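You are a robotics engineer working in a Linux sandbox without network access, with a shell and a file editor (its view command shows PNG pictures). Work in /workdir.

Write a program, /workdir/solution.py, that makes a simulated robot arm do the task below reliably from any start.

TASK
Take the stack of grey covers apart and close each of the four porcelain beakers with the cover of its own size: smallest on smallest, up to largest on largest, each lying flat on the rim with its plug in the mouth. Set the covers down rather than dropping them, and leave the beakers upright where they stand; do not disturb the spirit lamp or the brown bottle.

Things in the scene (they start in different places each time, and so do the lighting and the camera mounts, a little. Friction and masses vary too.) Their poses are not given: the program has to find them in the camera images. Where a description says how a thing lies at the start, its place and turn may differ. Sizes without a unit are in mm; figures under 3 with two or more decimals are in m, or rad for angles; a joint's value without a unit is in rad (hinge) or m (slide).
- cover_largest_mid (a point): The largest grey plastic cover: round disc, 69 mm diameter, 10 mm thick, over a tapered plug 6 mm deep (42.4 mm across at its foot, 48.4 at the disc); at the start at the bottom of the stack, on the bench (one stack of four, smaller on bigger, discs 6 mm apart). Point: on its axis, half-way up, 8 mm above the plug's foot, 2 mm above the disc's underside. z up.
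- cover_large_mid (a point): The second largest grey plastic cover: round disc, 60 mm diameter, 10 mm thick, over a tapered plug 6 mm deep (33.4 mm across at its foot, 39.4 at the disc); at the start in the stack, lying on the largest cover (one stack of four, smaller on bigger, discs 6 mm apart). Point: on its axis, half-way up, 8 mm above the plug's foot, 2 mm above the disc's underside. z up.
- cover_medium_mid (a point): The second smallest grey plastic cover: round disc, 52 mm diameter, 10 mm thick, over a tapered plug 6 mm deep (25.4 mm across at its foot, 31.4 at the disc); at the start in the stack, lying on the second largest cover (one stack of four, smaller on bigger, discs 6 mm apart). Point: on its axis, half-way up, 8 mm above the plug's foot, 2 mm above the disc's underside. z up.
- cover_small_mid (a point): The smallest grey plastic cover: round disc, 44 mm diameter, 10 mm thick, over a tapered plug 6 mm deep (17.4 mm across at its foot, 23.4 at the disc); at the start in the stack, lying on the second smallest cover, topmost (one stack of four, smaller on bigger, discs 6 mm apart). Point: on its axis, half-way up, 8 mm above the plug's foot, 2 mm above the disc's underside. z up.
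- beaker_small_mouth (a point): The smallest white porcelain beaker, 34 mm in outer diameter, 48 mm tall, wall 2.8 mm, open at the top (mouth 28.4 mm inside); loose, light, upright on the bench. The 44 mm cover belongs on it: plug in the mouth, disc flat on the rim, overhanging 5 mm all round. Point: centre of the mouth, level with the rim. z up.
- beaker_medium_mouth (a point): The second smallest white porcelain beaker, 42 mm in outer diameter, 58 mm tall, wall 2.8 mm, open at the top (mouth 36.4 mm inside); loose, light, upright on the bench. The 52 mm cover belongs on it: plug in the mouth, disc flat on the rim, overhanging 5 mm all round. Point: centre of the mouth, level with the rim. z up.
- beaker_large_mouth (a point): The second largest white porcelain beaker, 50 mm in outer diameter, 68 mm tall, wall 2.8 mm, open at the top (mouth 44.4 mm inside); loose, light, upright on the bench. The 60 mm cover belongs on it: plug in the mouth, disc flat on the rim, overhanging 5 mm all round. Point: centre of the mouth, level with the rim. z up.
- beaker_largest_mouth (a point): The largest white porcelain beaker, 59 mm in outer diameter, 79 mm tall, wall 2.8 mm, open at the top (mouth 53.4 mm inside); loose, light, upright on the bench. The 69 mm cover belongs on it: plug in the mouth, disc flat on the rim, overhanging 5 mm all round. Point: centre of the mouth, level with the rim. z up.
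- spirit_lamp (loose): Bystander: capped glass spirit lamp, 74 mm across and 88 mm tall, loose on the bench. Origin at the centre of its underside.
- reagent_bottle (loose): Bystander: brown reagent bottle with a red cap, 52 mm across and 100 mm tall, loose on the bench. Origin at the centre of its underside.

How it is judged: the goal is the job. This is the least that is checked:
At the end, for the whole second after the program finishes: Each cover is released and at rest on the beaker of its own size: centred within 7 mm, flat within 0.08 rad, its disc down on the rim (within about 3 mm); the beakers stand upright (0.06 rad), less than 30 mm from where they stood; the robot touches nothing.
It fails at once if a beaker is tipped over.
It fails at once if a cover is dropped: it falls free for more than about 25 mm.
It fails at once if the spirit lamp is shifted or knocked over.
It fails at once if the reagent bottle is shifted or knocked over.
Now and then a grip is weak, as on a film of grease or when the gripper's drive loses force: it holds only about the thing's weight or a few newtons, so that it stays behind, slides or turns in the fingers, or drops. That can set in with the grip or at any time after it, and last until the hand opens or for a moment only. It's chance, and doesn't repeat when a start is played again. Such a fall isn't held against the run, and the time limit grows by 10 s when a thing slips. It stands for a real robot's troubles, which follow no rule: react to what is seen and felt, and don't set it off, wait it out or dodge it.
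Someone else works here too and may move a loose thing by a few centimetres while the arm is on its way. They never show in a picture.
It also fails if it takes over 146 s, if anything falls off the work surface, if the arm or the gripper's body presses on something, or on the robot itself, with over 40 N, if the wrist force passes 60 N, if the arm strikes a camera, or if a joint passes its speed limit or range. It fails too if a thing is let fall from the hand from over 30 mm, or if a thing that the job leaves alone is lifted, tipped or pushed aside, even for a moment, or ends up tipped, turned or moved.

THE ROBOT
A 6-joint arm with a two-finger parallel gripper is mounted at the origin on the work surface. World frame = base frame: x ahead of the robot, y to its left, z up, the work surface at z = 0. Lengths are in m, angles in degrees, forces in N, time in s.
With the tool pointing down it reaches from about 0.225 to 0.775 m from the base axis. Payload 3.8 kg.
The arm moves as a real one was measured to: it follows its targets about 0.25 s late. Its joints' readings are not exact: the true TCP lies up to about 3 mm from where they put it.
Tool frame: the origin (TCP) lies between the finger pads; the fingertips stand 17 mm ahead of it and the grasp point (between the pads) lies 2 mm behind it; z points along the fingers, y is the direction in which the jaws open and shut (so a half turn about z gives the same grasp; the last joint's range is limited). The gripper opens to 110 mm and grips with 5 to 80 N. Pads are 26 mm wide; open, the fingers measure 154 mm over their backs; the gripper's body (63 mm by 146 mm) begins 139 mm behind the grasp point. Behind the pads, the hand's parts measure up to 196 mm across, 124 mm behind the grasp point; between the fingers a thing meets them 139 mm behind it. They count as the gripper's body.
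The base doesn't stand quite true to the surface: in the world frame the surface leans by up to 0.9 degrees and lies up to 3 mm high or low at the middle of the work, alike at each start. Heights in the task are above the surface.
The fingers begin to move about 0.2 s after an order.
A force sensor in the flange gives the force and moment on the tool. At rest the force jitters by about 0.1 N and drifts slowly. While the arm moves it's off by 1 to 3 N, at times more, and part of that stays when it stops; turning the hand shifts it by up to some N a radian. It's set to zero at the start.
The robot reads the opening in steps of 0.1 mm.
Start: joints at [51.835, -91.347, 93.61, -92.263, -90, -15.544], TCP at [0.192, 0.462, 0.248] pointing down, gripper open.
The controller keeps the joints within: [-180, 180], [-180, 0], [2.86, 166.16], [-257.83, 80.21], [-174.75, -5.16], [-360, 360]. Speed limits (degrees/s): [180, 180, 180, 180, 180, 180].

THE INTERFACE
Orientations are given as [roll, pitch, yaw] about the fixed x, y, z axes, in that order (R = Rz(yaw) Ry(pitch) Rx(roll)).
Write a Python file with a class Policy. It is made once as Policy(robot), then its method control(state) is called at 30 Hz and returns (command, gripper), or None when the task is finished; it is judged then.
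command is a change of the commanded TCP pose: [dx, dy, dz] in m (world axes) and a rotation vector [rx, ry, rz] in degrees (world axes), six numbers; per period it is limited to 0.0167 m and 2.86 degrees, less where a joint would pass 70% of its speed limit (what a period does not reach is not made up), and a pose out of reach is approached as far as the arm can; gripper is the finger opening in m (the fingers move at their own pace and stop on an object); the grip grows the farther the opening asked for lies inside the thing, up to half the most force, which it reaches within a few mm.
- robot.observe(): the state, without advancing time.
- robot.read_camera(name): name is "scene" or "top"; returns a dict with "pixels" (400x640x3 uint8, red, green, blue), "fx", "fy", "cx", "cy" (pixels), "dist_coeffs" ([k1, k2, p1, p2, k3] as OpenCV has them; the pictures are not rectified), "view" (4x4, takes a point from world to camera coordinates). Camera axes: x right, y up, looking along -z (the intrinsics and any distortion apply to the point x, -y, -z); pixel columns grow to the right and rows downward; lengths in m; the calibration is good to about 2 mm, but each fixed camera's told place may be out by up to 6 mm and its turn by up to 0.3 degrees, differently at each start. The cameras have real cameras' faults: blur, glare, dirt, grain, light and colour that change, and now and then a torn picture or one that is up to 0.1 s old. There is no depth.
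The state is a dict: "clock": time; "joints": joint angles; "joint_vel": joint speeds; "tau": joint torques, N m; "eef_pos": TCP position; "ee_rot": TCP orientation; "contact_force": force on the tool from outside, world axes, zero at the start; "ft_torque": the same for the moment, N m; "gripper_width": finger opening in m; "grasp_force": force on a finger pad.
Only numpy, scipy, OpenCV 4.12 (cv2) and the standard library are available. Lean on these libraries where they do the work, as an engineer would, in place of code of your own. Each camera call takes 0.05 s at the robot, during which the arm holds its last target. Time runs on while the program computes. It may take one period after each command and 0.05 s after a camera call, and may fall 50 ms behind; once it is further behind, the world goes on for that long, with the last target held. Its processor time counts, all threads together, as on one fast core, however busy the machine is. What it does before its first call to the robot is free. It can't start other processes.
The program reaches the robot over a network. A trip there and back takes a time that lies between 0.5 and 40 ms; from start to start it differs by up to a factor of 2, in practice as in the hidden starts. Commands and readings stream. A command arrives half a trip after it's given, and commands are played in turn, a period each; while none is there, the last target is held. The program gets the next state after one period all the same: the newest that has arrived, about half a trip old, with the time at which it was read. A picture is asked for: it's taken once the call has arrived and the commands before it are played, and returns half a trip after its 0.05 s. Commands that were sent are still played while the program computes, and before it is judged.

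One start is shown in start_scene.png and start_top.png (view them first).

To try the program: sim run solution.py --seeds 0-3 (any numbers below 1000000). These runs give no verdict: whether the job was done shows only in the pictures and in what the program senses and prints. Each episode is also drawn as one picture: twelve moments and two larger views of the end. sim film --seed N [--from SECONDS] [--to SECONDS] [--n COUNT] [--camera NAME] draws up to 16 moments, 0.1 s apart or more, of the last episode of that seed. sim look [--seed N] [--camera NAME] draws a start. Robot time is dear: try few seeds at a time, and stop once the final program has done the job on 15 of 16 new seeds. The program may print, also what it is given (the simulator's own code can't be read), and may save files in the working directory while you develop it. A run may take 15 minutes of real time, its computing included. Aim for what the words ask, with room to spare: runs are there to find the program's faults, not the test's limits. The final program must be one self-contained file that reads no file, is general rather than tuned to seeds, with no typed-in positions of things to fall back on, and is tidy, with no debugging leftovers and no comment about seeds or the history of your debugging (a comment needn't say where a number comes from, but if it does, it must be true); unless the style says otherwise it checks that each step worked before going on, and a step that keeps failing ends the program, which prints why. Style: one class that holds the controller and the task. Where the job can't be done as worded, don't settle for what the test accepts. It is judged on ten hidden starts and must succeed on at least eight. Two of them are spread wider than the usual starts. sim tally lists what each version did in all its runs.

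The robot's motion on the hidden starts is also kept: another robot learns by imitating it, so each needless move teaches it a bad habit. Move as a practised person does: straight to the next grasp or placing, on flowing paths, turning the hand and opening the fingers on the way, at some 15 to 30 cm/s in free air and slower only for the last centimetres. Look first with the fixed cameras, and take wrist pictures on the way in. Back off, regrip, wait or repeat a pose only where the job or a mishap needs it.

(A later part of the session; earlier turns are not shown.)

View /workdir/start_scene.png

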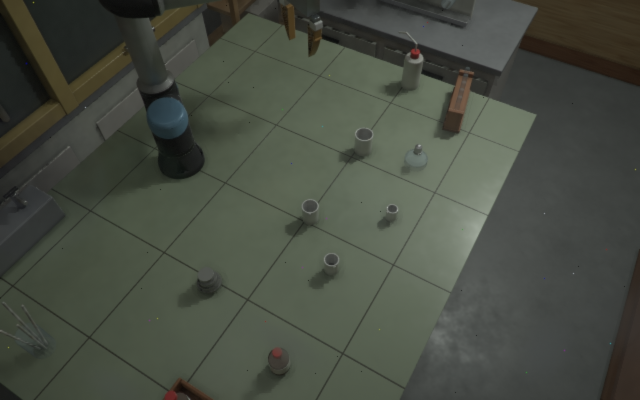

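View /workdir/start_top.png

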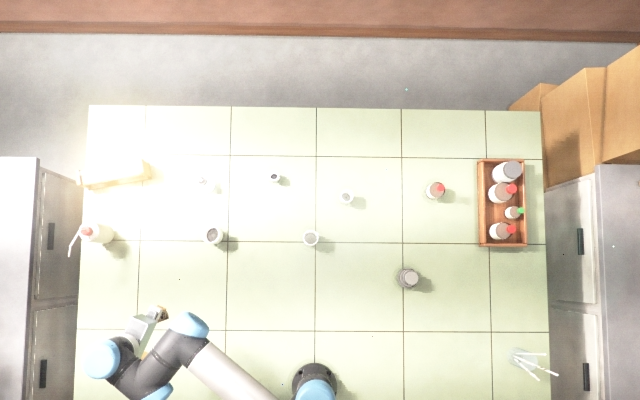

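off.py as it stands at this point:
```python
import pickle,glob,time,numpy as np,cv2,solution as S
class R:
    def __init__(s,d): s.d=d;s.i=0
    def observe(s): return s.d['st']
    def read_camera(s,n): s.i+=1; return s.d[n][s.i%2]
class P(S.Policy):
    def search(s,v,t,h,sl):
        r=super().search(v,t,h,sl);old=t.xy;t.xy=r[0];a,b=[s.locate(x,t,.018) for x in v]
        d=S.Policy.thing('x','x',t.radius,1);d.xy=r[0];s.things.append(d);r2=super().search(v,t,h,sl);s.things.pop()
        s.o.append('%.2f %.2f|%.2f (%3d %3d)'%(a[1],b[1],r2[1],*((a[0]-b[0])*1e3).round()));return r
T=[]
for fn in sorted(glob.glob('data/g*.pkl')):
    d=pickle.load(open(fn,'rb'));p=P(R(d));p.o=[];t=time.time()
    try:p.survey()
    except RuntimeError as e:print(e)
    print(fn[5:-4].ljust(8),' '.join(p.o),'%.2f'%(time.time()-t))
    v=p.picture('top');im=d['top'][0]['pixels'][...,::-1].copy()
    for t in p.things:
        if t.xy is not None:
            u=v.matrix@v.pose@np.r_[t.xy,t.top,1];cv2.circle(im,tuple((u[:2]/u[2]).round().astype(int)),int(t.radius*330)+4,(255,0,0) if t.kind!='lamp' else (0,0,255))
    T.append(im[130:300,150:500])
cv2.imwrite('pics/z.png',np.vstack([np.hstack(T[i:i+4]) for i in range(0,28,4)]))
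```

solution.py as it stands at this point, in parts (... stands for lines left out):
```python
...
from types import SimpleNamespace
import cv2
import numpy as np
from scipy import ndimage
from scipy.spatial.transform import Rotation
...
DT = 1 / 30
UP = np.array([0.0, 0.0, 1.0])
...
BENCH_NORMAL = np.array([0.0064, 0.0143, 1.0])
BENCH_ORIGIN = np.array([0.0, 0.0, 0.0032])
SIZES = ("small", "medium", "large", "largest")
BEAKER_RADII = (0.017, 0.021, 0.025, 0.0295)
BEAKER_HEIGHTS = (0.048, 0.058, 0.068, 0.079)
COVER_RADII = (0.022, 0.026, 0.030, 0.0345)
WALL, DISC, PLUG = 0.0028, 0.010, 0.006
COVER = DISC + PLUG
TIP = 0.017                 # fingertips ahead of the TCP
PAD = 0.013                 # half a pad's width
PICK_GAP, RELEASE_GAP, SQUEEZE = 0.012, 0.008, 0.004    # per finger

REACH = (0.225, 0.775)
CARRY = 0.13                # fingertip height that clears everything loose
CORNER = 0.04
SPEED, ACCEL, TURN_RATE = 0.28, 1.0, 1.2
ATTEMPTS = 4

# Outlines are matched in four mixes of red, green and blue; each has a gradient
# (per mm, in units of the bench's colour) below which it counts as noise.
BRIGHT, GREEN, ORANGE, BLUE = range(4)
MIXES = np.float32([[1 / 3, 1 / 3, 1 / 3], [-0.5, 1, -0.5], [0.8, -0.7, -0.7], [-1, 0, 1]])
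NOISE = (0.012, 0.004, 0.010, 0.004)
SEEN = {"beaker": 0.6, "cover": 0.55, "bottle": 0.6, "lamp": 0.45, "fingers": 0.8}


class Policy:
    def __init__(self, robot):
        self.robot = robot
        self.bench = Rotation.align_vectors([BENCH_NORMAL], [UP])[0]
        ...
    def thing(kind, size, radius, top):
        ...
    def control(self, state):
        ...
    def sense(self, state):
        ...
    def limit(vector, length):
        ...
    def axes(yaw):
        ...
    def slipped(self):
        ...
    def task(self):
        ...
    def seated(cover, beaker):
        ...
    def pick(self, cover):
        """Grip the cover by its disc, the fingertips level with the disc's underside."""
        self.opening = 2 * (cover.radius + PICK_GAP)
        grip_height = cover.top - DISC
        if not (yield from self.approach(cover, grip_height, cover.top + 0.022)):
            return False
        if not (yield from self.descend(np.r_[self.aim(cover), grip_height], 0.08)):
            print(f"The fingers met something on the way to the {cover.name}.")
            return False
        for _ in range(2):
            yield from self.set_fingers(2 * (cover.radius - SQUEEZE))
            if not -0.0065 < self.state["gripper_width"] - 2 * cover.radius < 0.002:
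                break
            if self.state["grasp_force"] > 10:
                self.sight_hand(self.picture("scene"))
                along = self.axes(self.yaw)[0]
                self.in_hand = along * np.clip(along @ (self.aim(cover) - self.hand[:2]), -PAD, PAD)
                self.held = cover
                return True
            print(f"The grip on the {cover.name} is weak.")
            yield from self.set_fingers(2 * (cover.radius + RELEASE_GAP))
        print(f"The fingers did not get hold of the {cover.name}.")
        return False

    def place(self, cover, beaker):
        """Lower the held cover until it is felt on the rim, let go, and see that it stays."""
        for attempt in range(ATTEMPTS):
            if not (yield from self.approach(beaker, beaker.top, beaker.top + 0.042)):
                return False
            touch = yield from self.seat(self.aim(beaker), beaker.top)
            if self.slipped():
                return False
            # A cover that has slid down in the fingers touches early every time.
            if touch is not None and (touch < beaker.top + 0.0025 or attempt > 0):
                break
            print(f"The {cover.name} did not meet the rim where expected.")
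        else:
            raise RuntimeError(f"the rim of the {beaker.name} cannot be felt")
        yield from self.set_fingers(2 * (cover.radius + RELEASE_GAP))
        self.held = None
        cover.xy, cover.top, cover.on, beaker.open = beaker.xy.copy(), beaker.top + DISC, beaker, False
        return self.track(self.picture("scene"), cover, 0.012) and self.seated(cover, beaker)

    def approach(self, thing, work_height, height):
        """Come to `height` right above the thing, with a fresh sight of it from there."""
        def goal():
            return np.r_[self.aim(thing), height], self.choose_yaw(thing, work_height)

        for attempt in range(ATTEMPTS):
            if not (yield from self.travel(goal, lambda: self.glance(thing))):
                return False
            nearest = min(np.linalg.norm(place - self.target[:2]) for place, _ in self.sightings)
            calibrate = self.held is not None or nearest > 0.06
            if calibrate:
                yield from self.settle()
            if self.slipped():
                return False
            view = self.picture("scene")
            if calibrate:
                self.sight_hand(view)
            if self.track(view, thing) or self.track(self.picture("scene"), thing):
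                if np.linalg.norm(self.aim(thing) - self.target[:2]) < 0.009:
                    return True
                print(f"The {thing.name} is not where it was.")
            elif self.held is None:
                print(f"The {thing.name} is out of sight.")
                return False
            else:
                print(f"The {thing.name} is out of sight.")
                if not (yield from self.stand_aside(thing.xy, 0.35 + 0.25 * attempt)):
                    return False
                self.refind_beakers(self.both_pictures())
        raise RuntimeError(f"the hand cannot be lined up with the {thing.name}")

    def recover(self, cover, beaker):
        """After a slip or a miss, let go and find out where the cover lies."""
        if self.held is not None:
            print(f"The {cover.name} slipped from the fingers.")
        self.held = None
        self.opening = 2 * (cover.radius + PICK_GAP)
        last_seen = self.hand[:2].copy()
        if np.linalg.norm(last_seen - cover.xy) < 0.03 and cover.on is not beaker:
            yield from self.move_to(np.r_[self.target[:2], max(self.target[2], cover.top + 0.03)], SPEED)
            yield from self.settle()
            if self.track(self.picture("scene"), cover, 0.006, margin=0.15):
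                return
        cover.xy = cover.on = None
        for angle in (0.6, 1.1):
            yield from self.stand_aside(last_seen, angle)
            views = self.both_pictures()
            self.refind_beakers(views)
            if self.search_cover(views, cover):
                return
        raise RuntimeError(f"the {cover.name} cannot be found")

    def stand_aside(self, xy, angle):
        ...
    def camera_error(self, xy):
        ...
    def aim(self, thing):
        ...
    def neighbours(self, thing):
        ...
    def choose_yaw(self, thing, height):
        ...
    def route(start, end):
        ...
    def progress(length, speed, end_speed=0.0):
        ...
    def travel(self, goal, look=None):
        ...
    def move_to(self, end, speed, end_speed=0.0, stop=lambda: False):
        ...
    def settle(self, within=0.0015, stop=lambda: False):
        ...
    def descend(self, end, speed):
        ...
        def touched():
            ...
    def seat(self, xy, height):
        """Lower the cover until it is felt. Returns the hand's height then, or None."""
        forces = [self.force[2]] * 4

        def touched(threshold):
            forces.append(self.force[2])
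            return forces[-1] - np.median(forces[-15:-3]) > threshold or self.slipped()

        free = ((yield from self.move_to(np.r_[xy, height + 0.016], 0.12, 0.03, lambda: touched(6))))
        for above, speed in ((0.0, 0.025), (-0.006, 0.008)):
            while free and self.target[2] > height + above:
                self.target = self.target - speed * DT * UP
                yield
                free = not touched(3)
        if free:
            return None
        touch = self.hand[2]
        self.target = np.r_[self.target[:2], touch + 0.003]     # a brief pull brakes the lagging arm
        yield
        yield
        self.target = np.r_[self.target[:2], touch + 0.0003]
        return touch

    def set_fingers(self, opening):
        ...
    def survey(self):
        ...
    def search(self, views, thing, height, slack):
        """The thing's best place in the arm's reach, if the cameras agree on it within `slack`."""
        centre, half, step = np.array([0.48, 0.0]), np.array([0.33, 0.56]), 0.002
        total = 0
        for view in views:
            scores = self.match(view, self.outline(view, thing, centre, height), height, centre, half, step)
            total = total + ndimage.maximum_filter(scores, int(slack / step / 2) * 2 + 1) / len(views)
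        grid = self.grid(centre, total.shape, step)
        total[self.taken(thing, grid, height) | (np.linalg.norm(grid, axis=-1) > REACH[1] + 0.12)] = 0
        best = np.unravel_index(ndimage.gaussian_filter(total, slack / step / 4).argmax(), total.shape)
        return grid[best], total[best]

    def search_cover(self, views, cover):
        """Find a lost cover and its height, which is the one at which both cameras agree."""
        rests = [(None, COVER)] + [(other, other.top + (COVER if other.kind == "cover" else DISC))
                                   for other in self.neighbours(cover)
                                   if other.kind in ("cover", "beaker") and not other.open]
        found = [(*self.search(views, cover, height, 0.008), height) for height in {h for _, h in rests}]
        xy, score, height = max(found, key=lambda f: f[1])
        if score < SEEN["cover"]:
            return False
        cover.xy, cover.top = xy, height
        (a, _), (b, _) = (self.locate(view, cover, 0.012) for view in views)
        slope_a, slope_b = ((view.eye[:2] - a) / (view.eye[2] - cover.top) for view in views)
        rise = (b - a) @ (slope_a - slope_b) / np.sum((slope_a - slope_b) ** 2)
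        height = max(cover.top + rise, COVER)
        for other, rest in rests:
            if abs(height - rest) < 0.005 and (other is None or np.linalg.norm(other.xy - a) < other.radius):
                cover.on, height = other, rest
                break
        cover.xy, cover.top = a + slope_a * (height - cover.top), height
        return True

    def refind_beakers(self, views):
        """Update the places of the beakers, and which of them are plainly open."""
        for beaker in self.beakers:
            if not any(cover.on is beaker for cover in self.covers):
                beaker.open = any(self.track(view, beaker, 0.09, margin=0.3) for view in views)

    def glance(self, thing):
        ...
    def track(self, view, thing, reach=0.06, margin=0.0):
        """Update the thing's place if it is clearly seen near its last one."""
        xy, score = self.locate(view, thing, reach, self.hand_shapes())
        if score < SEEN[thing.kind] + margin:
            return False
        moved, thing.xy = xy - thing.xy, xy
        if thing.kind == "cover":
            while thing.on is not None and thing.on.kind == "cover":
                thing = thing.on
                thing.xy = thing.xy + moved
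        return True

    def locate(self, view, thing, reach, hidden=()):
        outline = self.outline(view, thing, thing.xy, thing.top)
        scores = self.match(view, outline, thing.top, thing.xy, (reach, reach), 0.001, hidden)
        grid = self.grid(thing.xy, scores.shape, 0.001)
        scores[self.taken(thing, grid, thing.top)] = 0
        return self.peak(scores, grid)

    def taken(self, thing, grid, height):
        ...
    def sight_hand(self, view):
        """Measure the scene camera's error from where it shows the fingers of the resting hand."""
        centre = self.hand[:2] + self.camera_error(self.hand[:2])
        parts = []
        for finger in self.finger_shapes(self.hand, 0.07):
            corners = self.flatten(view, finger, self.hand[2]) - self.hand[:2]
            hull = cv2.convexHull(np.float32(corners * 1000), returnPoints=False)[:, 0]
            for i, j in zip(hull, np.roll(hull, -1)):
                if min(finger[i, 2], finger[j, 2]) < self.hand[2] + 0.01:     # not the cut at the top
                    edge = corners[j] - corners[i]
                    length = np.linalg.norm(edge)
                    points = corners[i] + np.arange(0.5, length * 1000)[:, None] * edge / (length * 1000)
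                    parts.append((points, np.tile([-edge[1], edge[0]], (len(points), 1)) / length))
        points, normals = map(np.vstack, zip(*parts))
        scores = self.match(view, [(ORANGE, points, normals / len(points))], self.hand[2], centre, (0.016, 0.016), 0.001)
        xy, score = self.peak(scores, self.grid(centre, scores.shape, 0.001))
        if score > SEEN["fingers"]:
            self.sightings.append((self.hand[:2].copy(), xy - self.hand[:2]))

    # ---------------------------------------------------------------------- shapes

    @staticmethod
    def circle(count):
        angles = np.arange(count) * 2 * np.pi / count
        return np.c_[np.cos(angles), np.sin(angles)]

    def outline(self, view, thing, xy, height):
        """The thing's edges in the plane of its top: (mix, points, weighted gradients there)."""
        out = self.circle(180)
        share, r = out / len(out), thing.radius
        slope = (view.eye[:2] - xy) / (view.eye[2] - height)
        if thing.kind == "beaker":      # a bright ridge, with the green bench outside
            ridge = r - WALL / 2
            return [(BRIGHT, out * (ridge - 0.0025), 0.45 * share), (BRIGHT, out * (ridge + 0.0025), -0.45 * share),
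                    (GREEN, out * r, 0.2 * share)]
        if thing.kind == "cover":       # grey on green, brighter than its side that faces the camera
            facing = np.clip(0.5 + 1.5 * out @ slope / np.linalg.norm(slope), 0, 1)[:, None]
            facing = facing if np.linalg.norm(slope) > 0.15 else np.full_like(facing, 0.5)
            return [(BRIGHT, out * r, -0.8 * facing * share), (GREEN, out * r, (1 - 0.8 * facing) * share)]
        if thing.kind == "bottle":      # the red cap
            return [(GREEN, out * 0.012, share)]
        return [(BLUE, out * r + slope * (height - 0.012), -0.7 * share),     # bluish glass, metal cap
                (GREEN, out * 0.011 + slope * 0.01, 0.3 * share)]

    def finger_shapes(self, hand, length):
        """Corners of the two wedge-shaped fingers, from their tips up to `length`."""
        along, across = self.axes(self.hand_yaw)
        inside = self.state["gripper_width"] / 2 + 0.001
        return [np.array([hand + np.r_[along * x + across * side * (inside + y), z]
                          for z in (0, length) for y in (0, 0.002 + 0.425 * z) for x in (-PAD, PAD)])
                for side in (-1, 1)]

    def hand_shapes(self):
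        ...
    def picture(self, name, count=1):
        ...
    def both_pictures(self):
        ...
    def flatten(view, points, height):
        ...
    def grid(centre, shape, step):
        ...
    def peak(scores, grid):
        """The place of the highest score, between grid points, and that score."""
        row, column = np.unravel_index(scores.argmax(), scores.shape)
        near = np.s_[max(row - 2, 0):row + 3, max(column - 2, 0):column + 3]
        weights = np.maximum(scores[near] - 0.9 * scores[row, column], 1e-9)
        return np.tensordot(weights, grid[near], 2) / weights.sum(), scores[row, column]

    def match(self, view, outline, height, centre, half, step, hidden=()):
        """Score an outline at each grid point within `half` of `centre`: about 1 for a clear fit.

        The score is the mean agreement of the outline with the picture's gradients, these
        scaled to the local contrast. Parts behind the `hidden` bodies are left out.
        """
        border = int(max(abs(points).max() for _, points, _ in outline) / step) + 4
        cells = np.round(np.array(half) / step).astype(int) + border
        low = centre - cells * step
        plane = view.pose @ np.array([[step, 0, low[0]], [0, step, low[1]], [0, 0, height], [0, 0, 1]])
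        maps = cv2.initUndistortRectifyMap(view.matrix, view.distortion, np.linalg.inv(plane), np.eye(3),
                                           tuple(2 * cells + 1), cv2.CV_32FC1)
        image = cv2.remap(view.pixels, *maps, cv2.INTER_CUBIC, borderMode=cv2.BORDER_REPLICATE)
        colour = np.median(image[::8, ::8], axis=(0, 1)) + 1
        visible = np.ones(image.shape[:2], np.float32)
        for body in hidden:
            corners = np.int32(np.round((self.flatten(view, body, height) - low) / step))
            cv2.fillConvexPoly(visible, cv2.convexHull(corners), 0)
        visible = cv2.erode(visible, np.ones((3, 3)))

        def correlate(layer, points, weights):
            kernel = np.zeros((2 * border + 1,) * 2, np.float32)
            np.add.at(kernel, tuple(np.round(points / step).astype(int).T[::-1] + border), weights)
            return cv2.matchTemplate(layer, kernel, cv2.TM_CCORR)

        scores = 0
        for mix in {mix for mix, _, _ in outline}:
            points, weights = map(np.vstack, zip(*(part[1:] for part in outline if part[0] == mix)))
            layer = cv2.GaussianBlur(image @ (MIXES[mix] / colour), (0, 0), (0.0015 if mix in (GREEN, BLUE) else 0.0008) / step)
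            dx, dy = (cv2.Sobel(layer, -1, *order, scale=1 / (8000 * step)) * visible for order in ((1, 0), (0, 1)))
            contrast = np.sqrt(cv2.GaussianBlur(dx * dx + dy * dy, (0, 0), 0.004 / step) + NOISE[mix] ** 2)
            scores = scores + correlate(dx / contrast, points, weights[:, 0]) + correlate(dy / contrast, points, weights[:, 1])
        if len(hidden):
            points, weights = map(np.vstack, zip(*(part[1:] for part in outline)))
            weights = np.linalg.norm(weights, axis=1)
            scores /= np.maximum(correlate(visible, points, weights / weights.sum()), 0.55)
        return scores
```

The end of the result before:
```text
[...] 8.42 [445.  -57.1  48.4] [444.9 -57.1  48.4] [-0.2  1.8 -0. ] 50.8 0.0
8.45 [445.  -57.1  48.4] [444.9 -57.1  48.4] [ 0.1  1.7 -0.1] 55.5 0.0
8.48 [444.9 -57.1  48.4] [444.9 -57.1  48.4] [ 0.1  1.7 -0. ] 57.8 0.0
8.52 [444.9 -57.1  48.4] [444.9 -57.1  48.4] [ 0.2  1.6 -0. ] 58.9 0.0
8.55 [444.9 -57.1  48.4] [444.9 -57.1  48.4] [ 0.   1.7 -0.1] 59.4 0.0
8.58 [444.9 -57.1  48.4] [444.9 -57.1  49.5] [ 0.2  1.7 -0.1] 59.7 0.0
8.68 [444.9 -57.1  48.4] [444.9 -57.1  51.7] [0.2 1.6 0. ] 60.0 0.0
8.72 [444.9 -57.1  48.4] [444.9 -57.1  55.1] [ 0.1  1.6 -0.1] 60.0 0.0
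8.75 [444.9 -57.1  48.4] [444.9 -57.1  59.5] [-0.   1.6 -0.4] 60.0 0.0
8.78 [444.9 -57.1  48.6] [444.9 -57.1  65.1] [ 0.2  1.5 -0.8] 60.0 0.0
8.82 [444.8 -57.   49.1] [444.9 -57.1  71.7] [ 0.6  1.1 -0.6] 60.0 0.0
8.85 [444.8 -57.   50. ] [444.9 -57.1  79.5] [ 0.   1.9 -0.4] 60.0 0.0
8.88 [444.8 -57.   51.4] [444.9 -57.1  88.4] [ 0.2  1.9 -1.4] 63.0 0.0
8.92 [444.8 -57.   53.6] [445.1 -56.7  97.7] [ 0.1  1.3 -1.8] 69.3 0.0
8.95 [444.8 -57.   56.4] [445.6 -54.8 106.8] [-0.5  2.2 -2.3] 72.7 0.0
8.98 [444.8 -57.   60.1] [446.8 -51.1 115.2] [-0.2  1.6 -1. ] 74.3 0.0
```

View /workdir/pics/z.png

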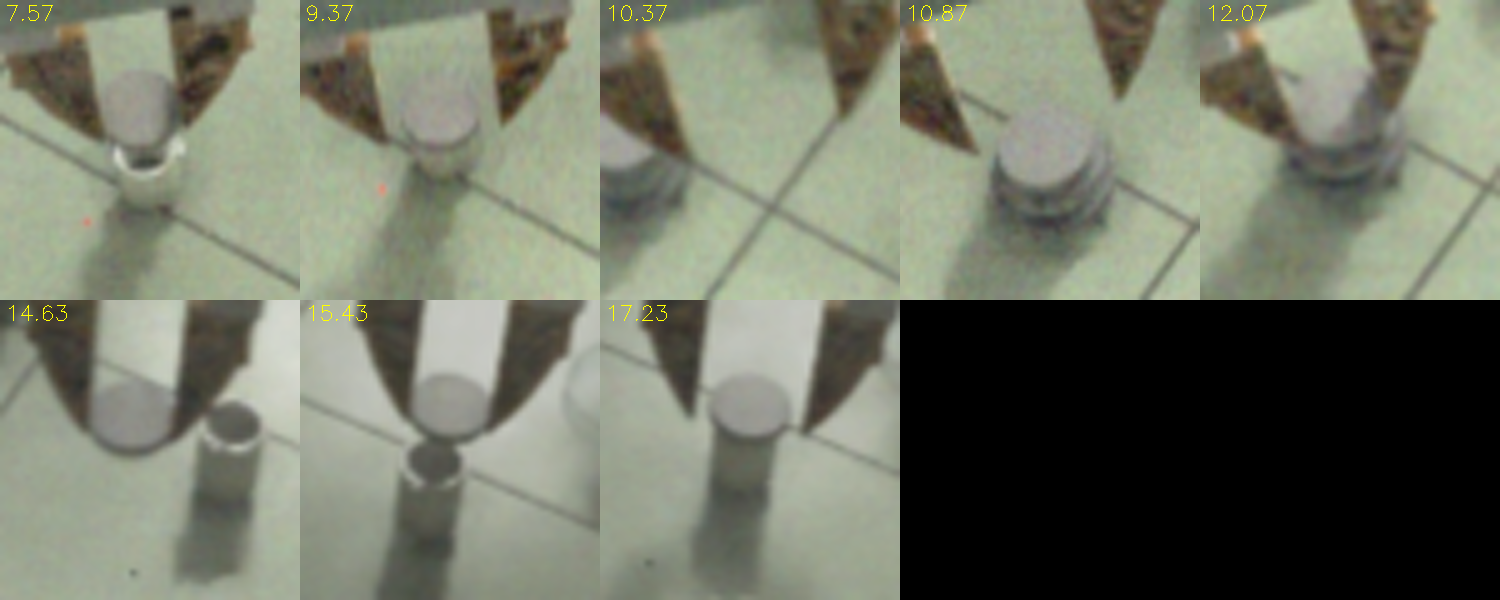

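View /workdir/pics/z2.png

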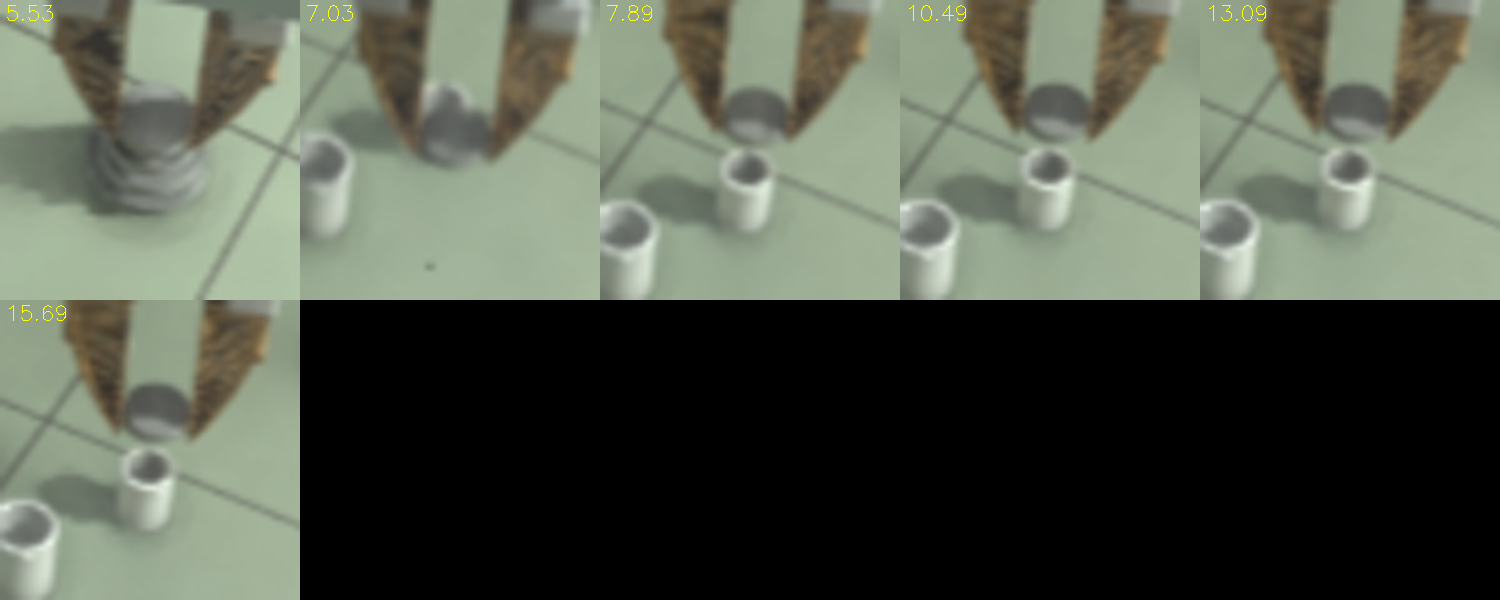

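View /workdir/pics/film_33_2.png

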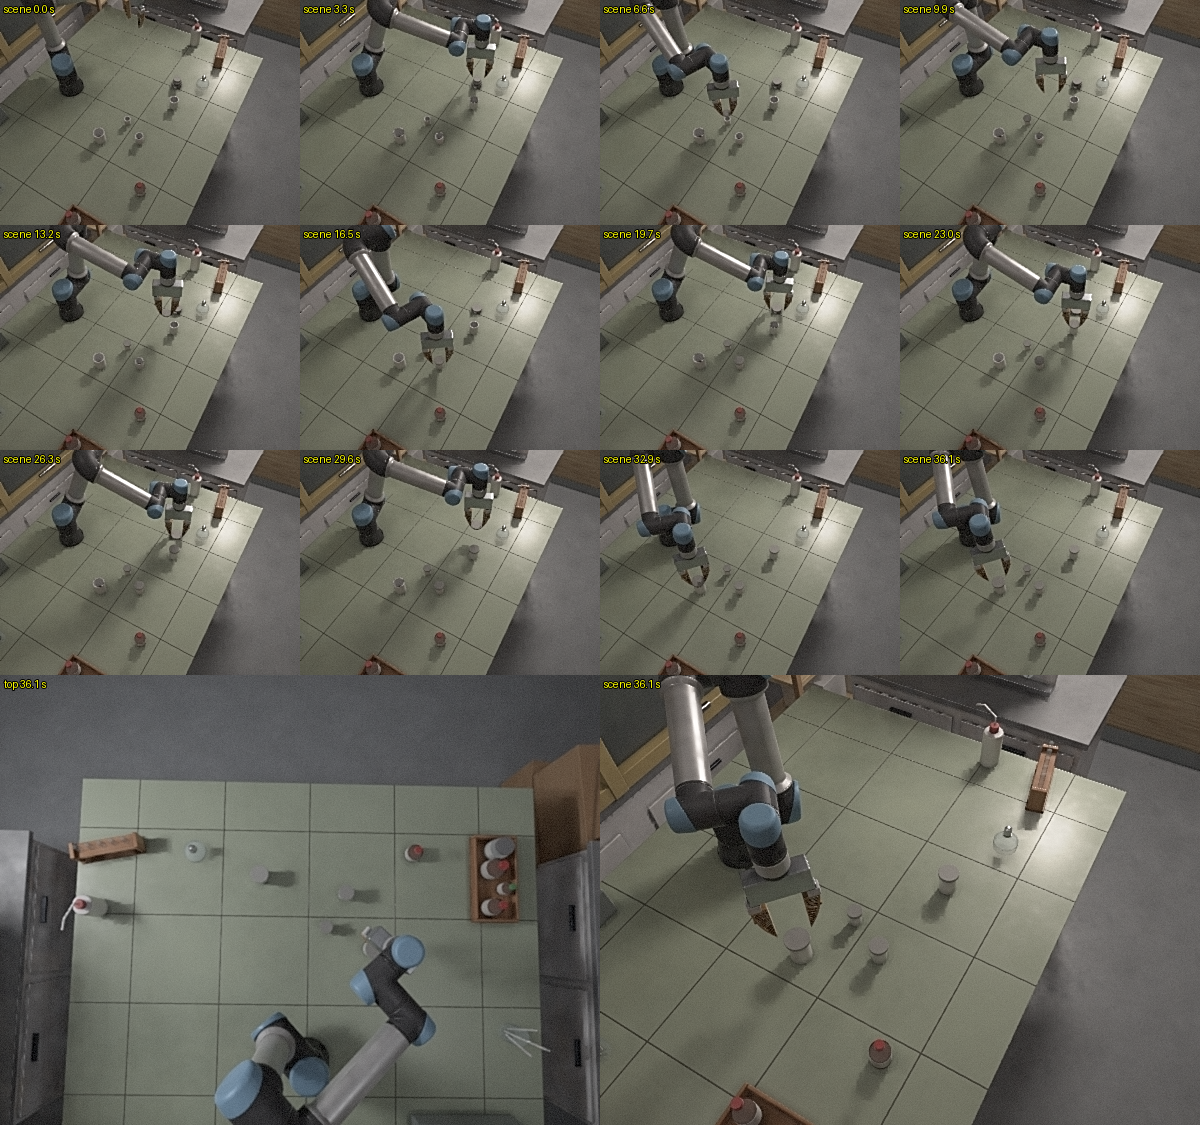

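```bash
cd /workdir; cat > ed.py <<'E'
s=open('solution.py').read()
def rep(a,b):
    global s
    assert s.count(a)==1,(s.count(a),a)
    s=s.replace(a,b)
def between(a,b,new):
    global s
    i=s.index(a);j=s.index(b,i);s=s[:i]+new+s[j:]
def save(): open('solution.py','w').write(s)
E
python3 - <<'E'
from ed import *
rep('"beaker": 0.6, "cover": 0.55,','"beaker": 0.62, "cover": 0.65,')
rep('ATTEMPTS = 4\n','FIRM_GRIP = 10.0            # N on a pad\nATTEMPTS = 4\n')
rep('["grasp_force"] > 10:','["grasp_force"] > FIRM_GRIP:')
between('            # A cover that has slid','    def approach','''            felt = touch is not None and abs(touch - beaker.top) < 0.0025
            # In a weak grip the cover gives way unfelt. If it has slid in the fingers, the
            # touch is amiss again after a second look. The picture below then decides.
            if felt or attempt > 0 or (touch is None and self.state["grasp_force"] < FIRM_GRIP):
                break
            print(f"The {cover.name} did not meet the rim where expected.")
        yield from self.set_fingers(2 * (cover.radius + RELEASE_GAP))
        self.held = None
        cover.xy, cover.top, cover.on, beaker.open = beaker.xy.copy(), beaker.top + DISC, beaker, False
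        if self.track(self.picture("scene"), cover, 0.012):
            return self.seated(cover, beaker)
        return felt

''')
rep('''        for attempt in range(ATTEMPTS):
            if not (yield from self.approach(beaker''','''        for attempt in range(2):
            if not (yield from self.approach(beaker''')
rep('grip_height], 0.08)','grip_height], 0.05)')
rep('cover, 0.006, margin=0.15)','cover, 0.015, margin=0.1)')
rep('''        free = ((yield from self.move_to(np.r_[xy, height + 0.016], 0.12, 0.03, lambda: touched(6))))
        for above, speed in ((0.0, 0.025), (-0.006, 0.008)):''','''        free = yield from self.move_to(np.r_[xy, height + 0.012], 0.12, 0.015, lambda: touched(6))
        for above, speed in ((0.0005, 0.016), (-0.004, 0.006)):''')
between('        found = [(*self.search','    def refind_beakers','''        found = []
        for height in {rest for _, rest in rests}:
            cover.xy, cover.top = self.search(views, cover, height, 0.008)[0], height
            (a, score_a), (b, score_b) = (self.locate(view, cover, 0.012) for view in views)
            slope_a, slope_b = ((view.eye[:2] - a) / (view.eye[2] - height) for view in views)
            rise = (b - a) @ (slope_a - slope_b) / np.sum((slope_a - slope_b) ** 2)
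            if abs(rise) < 0.012:
                found.append(((score_a + score_b) / 2, a, slope_a, height, max(height + rise, COVER)))
        cover.xy = None
        score, xy, slope, plane, height = max(found, key=lambda f: f[0], default=(0,) * 5)
        if score < SEEN["cover"]:
            return False
        for other, rest in rests:
            if abs(height - rest) < 0.005 and (other is None or np.linalg.norm(other.xy - xy) < other.radius):
                cover.on, height = other, rest
                break
        cover.xy, cover.top = xy + slope * (height - plane), height
        return True

''')
rep('''        """Update the thing's place if it is clearly seen near its last one."""''','''        """Update the thing's place if it is seen nearby; a new place takes a clearer sight."""''')
rep('''        if score < SEEN[thing.kind] + margin:
            return False
        moved, thing.xy = xy - thing.xy, xy
''','''        moved = xy - thing.xy
        if score < SEEN[thing.kind] + margin - (0.15 if np.linalg.norm(moved) < 0.003 else 0):
            return False
        thing.xy = xy
''')
rep('self.outline(view, thing, centre, height)','self.outlines(view, thing, centre, height)')
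rep('''        outline = self.outline(view, thing, thing.xy, thing.top)
        scores = self.match(view, outline,''','''        outlines = self.outlines(view, thing, thing.xy, thing.top)
        scores = self.match(view, outlines,''')
rep('''        scores = self.match(view, [(ORANGE, points, normals / len(points))], self.hand[2], centre''','''        outline = [(ORANGE, points, normals / len(points))]
        scores = self.match(view, [outline], self.hand[2], centre''')
between('    def outline(self','    def finger_shapes','''    def outlines(self, view, thing, xy, height):
        """The ways a thing may look in the plane of its top: lists of (mix, points, weighted gradients)."""
        out = self.circle(180)
        share, r = out / len(out), thing.radius
        slope = (view.eye[:2] - xy) / (view.eye[2] - height)
        if thing.kind == "beaker":      # a bright ridge, with the green bench outside
            ridge = r - WALL / 2
            return [[(BRIGHT, out * (ridge - 0.0025), 0.45 * share), (BRIGHT, out * (ridge + 0.0025), -0.45 * share),
                     (GREEN, out * r, 0.2 * share)]]
        if thing.kind == "cover":       # brighter than its near side; grey on green, or dark on glare
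            near = np.clip(0.5 + 1.5 * out @ slope / max(np.linalg.norm(slope), 0.3), 0, 1)[:, None]
            return [[(BRIGHT, out * r, -0.8 * near * share), (GREEN, out * r, (1 - 0.8 * near) * share)],
                    [(BRIGHT, out * r, (0.9 - 1.8 * near) * share), (GREEN, out * r, 0.1 * share)]]
        if thing.kind == "bottle":      # the red cap
            return [[(GREEN, out * 0.012, share)]]
        return [[(BLUE, out * r + slope * (height - 0.012), -0.7 * share),     # bluish glass, metal cap
                 (GREEN, out * 0.011 + slope * 0.01, 0.3 * share)]]

''')
rep('def match(self, view, outline,','def match(self, view, outlines,')
rep('"""Score an outline at each','"""Score the best outline at each')
rep('for _, points, _ in outline) / step)','for _, points, _ in outlines[0]) / step)')
between('        scores = 0\n        for mix','        if len(hidden)','''        gradients = {}
        for mix in {mix for outline in outlines for mix, _, _ in outline}:
            blur = 0.0015 if mix in (GREEN, BLUE) else 0.0008
            layer = cv2.GaussianBlur(image @ (MIXES[mix] / colour), (0, 0), blur / step)
            dx, dy = (cv2.Sobel(layer, -1, *order, scale=1 / (8000 * step)) * visible for order in ((1, 0), (0, 1)))
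            contrast = np.sqrt(cv2.GaussianBlur(dx * dx + dy * dy, (0, 0), 0.004 / step) + NOISE[mix] ** 2)
            gradients[mix] = dx / contrast, dy / contrast
        scores = np.max([sum(correlate(gradients[mix][axis], points, weights[:, axis])
                             for mix, points, weights in outline for axis in (0, 1))
                         for outline in outlines], axis=0)
''')
rep('for part in outline)))\n            weights','for part in outlines[0])))\n            weights')
save()
E
sed -i 's/s.outline(/s.outlines(/' wrap.txt; python3 off.py | cut -c1-9,134-; rm -f logs/*; cat solution.py wrap.txt > dev.py; sim run dev.py --seeds 0,1,3,4; tail -n 100 logs/*.txt
```

```text
g00       1.22 1.14|0.45 (  0   3) 0.27 0.83|0.33 (-10   0) 0.81
g01       1.24 1.14|0.54 (  7  -9) 0.85 0.83|0.37 ( -3   0) 0.80
g02       1.27 1.20|0.47 (-11   2) 0.21 0.44|0.38 ( 22 -13) 0.80
g03       1.14 1.19|0.54 (-11   8) 0.26 0.73|0.45 (-14   2) 0.80
g04       1.25 1.19|0.46 ( -2   2) 1.09 0.55|0.42 (  0   1) 0.82
g05       1.10 1.22|0.51 ( -3  -3) 0.75 0.64|0.41 ( -2   0) 0.82
g06       1.14 1.28|0.49 ( -4   5) 0.47 0.91|0.38 ( -4   4) 0.83
g07       1.03 1.10|0.51 (  1   6) 0.94 0.53|0.46 ( -3   4) 0.82
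g104371   1.19 1.21|0.44 (  9  -4) 0.97 0.76|0.39 (  1   3) 0.82
g158985   1.26 1.14|0.38 (  4   5) 0.12 0.78|0.34 (-31   0) 0.85
g180672   1.30 1.23|0.43 (  5   4) 1.05 0.62|0.34 (  0   5) 0.79
g223823   1.24 1.09|0.52 ( -2   3) 0.37 0.80|0.49 ( -5   1) 0.81
g267720   1.14 1.19|0.48 ( -3   7) 1.10 0.46|0.37 ( -5   3) 0.80
g312648   1.24 1.19|0.43 (-13  -3) 0.54 0.84|0.42 ( -8   0) 0.85
g326559   1.26 1.14|0.51 (  7  -8) 0.75 0.83|0.32 (  0  -8) 0.83
g357758   0.97 1.16|0.45 (  1   6) 0.34 0.87|0.36 ( -4   3) 0.80
g391201   1.21 1.27|0.45 ( -7  -3) 0.89 0.58|0.36 ( -7   0) 0.82
g394082   1.32 1.23|0.44 (  9   2) 0.59 0.75|0.34 (  1   4) 0.82
g431427   1.21 0.95|0.44 (  6  -1) 0.11 0.49|0.32 ( -1  -7) 0.82
g486322   1.30 1.18|0.49 (  4  -4) 0.65 0.61|0.37 (  1   0) 0.81
g489562   1.27 0.99|0.56 (  3  -1) 0.67 0.59|0.38 ( -2  -3) 0.84
g494788   1.13 1.11|0.50 ( -6  -4) 1.03 0.78|0.42 (-10   2) 0.80
g523127   0.94 1.30|0.54 (  3 -13) 0.84 0.82|0.40 ( -6  -1) 0.83
g524184   1.32 1.09|0.44 ( -9   3) 0.99 0.34|0.40 (-11   3) 0.83
g525664   1.24 1.18|0.43 ( 10  -7) 0.56 0.91|0.33 (  4  -6) 0.86
g557284   1.16 0.96|0.37 (  1  -3) 0.59 0.19|0.26 ( -3  -7) 0.85
g570470   1.13 0.86|0.47 ( -4   5) 1.01 0.49|0.35 (-11   6) 0.82
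g587642   1.23 1.18|0.49 (  7  11) 1.04 0.40|0.37 (  3   8) 0.82
seed 0: ran (38.73 s, 0.47 s of it while the program computed)
  peaks (forces smoothed over 0.04 s; joint_speed as a share of its limit): {'wrist_N': 10.86, 'joint_speed': 0.51}
  printed:
    All four beakers are closed.
    log 388_-311
seed 1: ran (24.43 s, 0.49 s of it while the program computed)
  peaks (forces smoothed over 0.04 s; joint_speed as a share of its limit): {'wrist_N': 11.44, 'joint_speed': 0.29}
  printed:
    The small cover did not meet the rim where expected.
    The fingers did not get hold of the medium cover.
    The fingers did not get hold of the medium cover.
    The fingers did not get hold of the medium cover.
    The fingers did not get hold of the medium cover.
    Giving up: the medium cover is not on its beaker after 4 tries.
    log 719_-49
seed 3: ran (34.48 s, 0.47 s of it while the program computed)
  peaks (forces smoothed over 0.04 s; joint_speed as a share of its limit): {'wrist_N': 8.61, 'joint_speed': 0.46}
  printed:
    The large cover slipped from the fingers.
    All four beakers are closed.
    log 463_-78
seed 4: ran (34.66 s, 0.47 s of it while the program computed)
  peaks (forces smoothed over 0.04 s; joint_speed as a share of its limit): {'wrist_N': 11.83, 'joint_speed': 0.48}
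  printed:
    All four beakers are closed.
    log 444_-162
seed 0 drawn, picture: /workdir/pics/film_37_0.png
seed 1 drawn, picture: /workdir/pics/film_37_1.png
seed 3 drawn, picture: /workdir/pics/film_37_3.png
seed 4 drawn, picture: /workdir/pics/film_37_4.png
4 run
==> logs/388_-311.txt <==
  0.26 survey [-11.44   2.05] [ 582.48 -286.59] [627.44 260.68] [412.66 346.45] [406.4  -71.62] [ 388.99 -311.28] [ 388.99 -311.28] [ 388.99 -311.28] [ 388.99 -311.28] [ 703.01 -372.95]
  3.66 track small cover True 1.18 [0.15 0.09]
  4.58 hand 1.51 [-8.89  3.22] yaw -35.78 F 0.0
  4.58 track small cover True 1.09 [ 0.24 -0.34]
  5.95 hand 1.31 [-9.11  3.6 ] yaw -35.78 F 40.0
  6.92 track small beaker True 1.37 [0.01 0.  ]
  7.78 hand 1.47 [-7.15  2.49] yaw -49.07 F 40.0
  7.78    held 1.01 [-0.97  0.75] in_hand [ 0.07 -0.05]
  7.78 track small beaker True 1.13 [ 0.58 -0.47]
  9.25 seat 0.16 corr [-1.27  0.45]
  9.75 track small cover True 1.0 [-0.49  1.09]
 10.75 track medium cover True 0.92 [-1.63 -0.91]
 11.25 track medium cover True 1.11 [1.43 1.19]
 12.62 hand 1.34 [-8.9   3.42] yaw -35.64 F 40.0
 15.18 track medium beaker True 0.91 [-0.14 -0.02]
 15.98 hand 1.41 [-4.31  8.25] yaw -71.24 F 40.0
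 15.98    held 1.09 [-0.17 -0.42] in_hand [-0.09  0.06]
 15.98 track medium beaker True 1.01 [ 0.05 -0.16]
 17.48 seat 0.21 corr [-3.  -6.1]
 17.98 track medium cover True 0.8 [ 0.23 -0.15]
 20.44 track large cover True 1.19 [-0.22 -2.13]
 21.01 track large cover True 1.14 [-0.02  0.07]
 22.38 hand 1.38 [-9.14  3.5 ] yaw -35.64 F 40.0
 25.14 track large beaker True 0.71 [0.62 1.05]
 25.94 hand 1.38 [-6.3 11.2] yaw -62.89 F 40.0
 25.94    held 1.08 [ 0.4  -0.99] in_hand [-0.04  0.03]
 25.94 track large beaker True 0.89 [-0.49 -0.69]
 27.44 seat 0.21 corr [ 0.78 -6.9 ]
 27.94 track large cover True 0.92 [ 0.66 -0.43]
 30.51 track largest cover True 1.26 [ 0.37 -0.92]
 31.11 track largest cover True 1.15 [0.02 0.38]
 32.48 hand 1.38 [-8.75  3.2 ] yaw -35.59 F 40.0
 33.81 track largest beaker True 1.06 [ 1.11 -0.07]
 34.58 hand 1.38 [-7.82  5.42] yaw -49.64 F 40.0
 34.58    held 0.87 [ 0.24 -0.56] in_hand [-0.14  0.1 ]
 34.58 track largest beaker True 1.27 [-0.65 -0.8 ]
 36.01 seat 0.37 corr [-1.25 -2.66]
 36.51 track largest cover True 0.89 [0.3  0.21]

==> logs/444_-162.txt <==
  0.27 survey [-3.28  4.14] [458.17 105.49] [ 698.43 -106.55] [560.27 142.39] [452.53 270.4 ] [ 444.54 -162.14] [ 444.54 -162.14] [ 444.54 -162.14] [ 444.54 -162.14] [701.1  411.04] [ 660.75 -405.19]
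  3.24 track small cover True 1.28 [-0.03 -0.11]
  4.17 hand 1.52 [-8.01  2.39] yaw -45.67 F 0.0
  4.17 track small cover True 1.14 [0.02 0.01]
  5.54 hand 1.39 [-7.77  2.12] yaw -45.67 F 40.0
  6.78 track small beaker True 1.34 [0.33 0.14]
  6.78 track large beaker True 1.33 [-0.16 -0.06]
  7.64 hand 1.38 [-7.76  3.77] yaw -57.45 F 40.0
  7.64    held 1.12 [1.09 1.26] in_hand [-0.17  0.17]
  7.64 track small beaker True 1.38 [-0.1  -0.37]
  9.11 seat 0.15 corr [ 0.21 -1.89]
  9.62 track small cover True 1.23 [0.39 1.54]
 10.88 track medium cover True 1.28 [ 0.1  -1.42]
 11.38 track medium cover True 1.28 [ 0.04 -0.09]
 12.75 hand 1.38 [-7.96  2.38] yaw -45.6 F 40.0
 14.02 track medium beaker True 1.34 [ 0.15 -0.02]
 14.85 hand 1.48 [-6.49  2.82] yaw -65.1 F 40.0
 14.85    held 1.16 [-0.33  0.53] in_hand [-0.04  0.04]
 14.85 track medium beaker True 1.22 [ 0.31 -0.42]
 16.32 seat 0.17 corr [-1.05 -0.76]
 16.82 track medium cover True 1.09 [-0.03  0.7 ]
 18.02 track large cover True 1.28 [-1.84  0.09]
 18.59 track large cover True 1.31 [0.18 0.1 ]
 19.96 hand 1.37 [-8.13  2.57] yaw -45.51 F 40.0
 21.52 track large beaker True 1.26 [0.37 0.12]
 22.32 hand 1.36 [-7.41  4.49] yaw -63.86 F 40.0
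 22.32    held 1.21 [ 0.18 -0.15] in_hand [-0.01  0.01]
 22.32 track large beaker True 1.37 [ 0.01 -0.66]
 23.79 seat 0.16 corr [-0.27 -1.43]
 24.30 track large cover True 1.07 [0.46 0.16]
 25.70 track largest cover True 1.4 [1.1  0.25]
 26.30 track largest cover True 1.38 [-0.04  0.05]
 27.67 hand 1.34 [-7.72  2.11] yaw -45.59 F 40.0
 29.67 track largest beaker True 0.86 [0.66 0.46]
 30.47 hand 1.39 [-8.25  5.62] yaw -61.81 F 40.0
 30.47    held 1.13 [ 0.77 -0.44] in_hand [-0.12  0.13]
 30.47 track largest beaker True 0.76 [-0.22 -0.97]
 31.93 seat 0.18 corr [ 0.73 -2.6 ]
 32.44 track largest cover True 1.07 [ 0.54 -0.05]

==> logs/463_-78.txt <==
  0.24 survey [-0.57  2.64] [554.76  57.63] [536.37 219.06] [ 507.34 -240.05] [634.33 -70.82] [463.83 -78.22] [463.83 -78.22] [463.83 -78.22] [463.83 -78.22] [ 713.74 -429.98] [688.82 363.82]
  2.95 track small cover True 1.19 [ 0.01 -0.05]
  3.88 hand 1.47 [ 0.17 -1.73] yaw -51.74 F 0.0
  3.88 track small cover True 1.12 [-0.1   0.04]
  5.25 hand 1.38 [ 0.42 -2.03] yaw -51.74 F 40.0
  6.12 track small beaker True 1.22 [0.18 0.16]
  6.12 track largest beaker True 1.46 [-0.01 -0.11]
  6.97 hand 1.38 [ 0.44 -1.87] yaw -61.73 F 40.0
  6.97    held 1.17 [-0.15  0.18] in_hand [-0.18  0.23]
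  6.97 track small beaker True 1.37 [ 0.22 -0.51]
  8.44 seat 0.1 corr [ 0.09 -0.49]
  8.93 track small cover True 1.1 [0.33 0.69]
  9.82 track medium cover True 1.25 [ 0.34 -1.49]
 10.32 track medium cover True 1.27 [ 0.11 -0.08]
 11.69 hand 1.3 [-0.25 -1.26] yaw -51.7 F 40.0
 13.12 track medium beaker True 1.19 [0.16 0.01]
 13.96 hand 1.37 [ 0.07 -1.74] yaw -65.02 F 40.0
 13.96    held 1.16 [0.29 0.11] in_hand [ 0.1  -0.13]
 13.96 track medium beaker True 1.3 [ 0.13 -0.29]
 15.43 seat 0.1 corr [ 0.44 -0.34]
 15.92 track medium cover True 1.04 [0.23 1.  ]
 17.27 track large cover True 1.29 [-0.13  1.04]
 17.83 track large cover True 1.27 [-0.01  0.01]
 19.16 hand 1.34 [ 0.41 -1.98] yaw -51.73 F 40.0
 20.09 track large cover True 1.28 [-0.03  0.09]
 20.46 track large cover True 1.28 [-0.07 -0.05]
 21.86 hand 1.36 [ 0.53 -2.29] yaw -51.74 F 40.0
 22.86 track large beaker True 1.13 [-0.06  0.2 ]
 23.65 hand 1.42 [-0.02 -1.37] yaw -46.21 F 40.0
 23.65    held 1.06 [-0.16  0.75] in_hand [-0.14  0.18]
 23.65 track large beaker True 0.93 [ 1.14 -0.15]
 25.12 seat 0.12 corr [ 1.41 -0.6 ]
 25.61 track large cover True 0.91 [0.24 0.43]
 26.43 track largest cover True 0.95 [-0.26 -0.85]
 27.07 track largest cover True 1.35 [-0.18  0.35]
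 28.47 hand 1.36 [ 0.41 -2.13] yaw -51.68 F 40.0
 29.53 track largest beaker True 1.41 [0.13 0.05]
 30.30 hand 1.48 [-0.64 -1.63] yaw -62.43 F 40.0
 30.30    held 1.05 [0.18 0.65] in_hand [-0.1   0.12]
 30.30 track largest beaker True 1.22 [ 0.2  -0.27]
 31.73 seat 0.26 corr [ 1.15 -0.5 ]
 32.27 track largest cover True 1.16 [0.53 0.96]

==> logs/719_-49.txt <==
  0.26 survey [  7.25 -10.11] [574.4  258.84] [531.43 169.67] [ 373.53 -281.77] [504.48  76.27] [719.85 -49.27] [719.85 -49.27] [719.85 -49.27] [719.85 -49.27] [718.53 447.2 ] [ 660.07 -384.  ]
  3.42 track small cover True 1.25 [ 0.04 -0.15]
  4.38 hand 1.47 [1.99 1.24] yaw -70.64 F 0.0
  4.38 track small cover True 1.1 [ 0.41 -0.38]
  5.75 hand 1.33 [2.01 1.  ] yaw -70.64 F 40.0
  7.25 track small beaker False 0.4 [0. 0.]
  7.25 track medium beaker True 0.94 [ 0.24 -0.41]
  8.12 hand 1.3 [2.33 1.18] yaw -68.77 F 40.0
  8.12    held 1.01 [0.97 1.26] in_hand [-0.05  0.15]
  8.12 track small beaker True 1.27 [ 0.23 -0.02]
  9.18 seat 5.58 corr [ 0.15 -1.04]
 10.02 hand 1.32 [2.38 1.05] yaw -68.78 F 19.12
 10.02    held 0.85 [ 4.3  -3.53] in_hand [-0.05  0.15]
 10.02 track small beaker True 1.18 [ 0.11 -0.08]
 11.08 seat 5.58 corr [ 0.08 -0.02]
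 11.62 track small cover True 0.57 [1.71 1.45]
 13.12 track medium cover True 1.25 [-0.52  1.84]
 13.62 track medium cover True 1.25 [ 0.03 -0.12]
 15.82 track medium cover True 1.18 [0.76 0.07]
 16.05 track medium cover True 1.19 [-0.05  0.03]
 18.26 track medium cover True 1.2 [0.32 0.02]
 18.49 track medium cover True 1.2 [ 0.1  -0.01]
 20.69 track medium cover True 1.21 [0.37 0.52]
 20.93 track medium cover True 1.21 [ 0.   -0.09]
 23.12 track medium cover True 1.18 [0.72 0.13]
```

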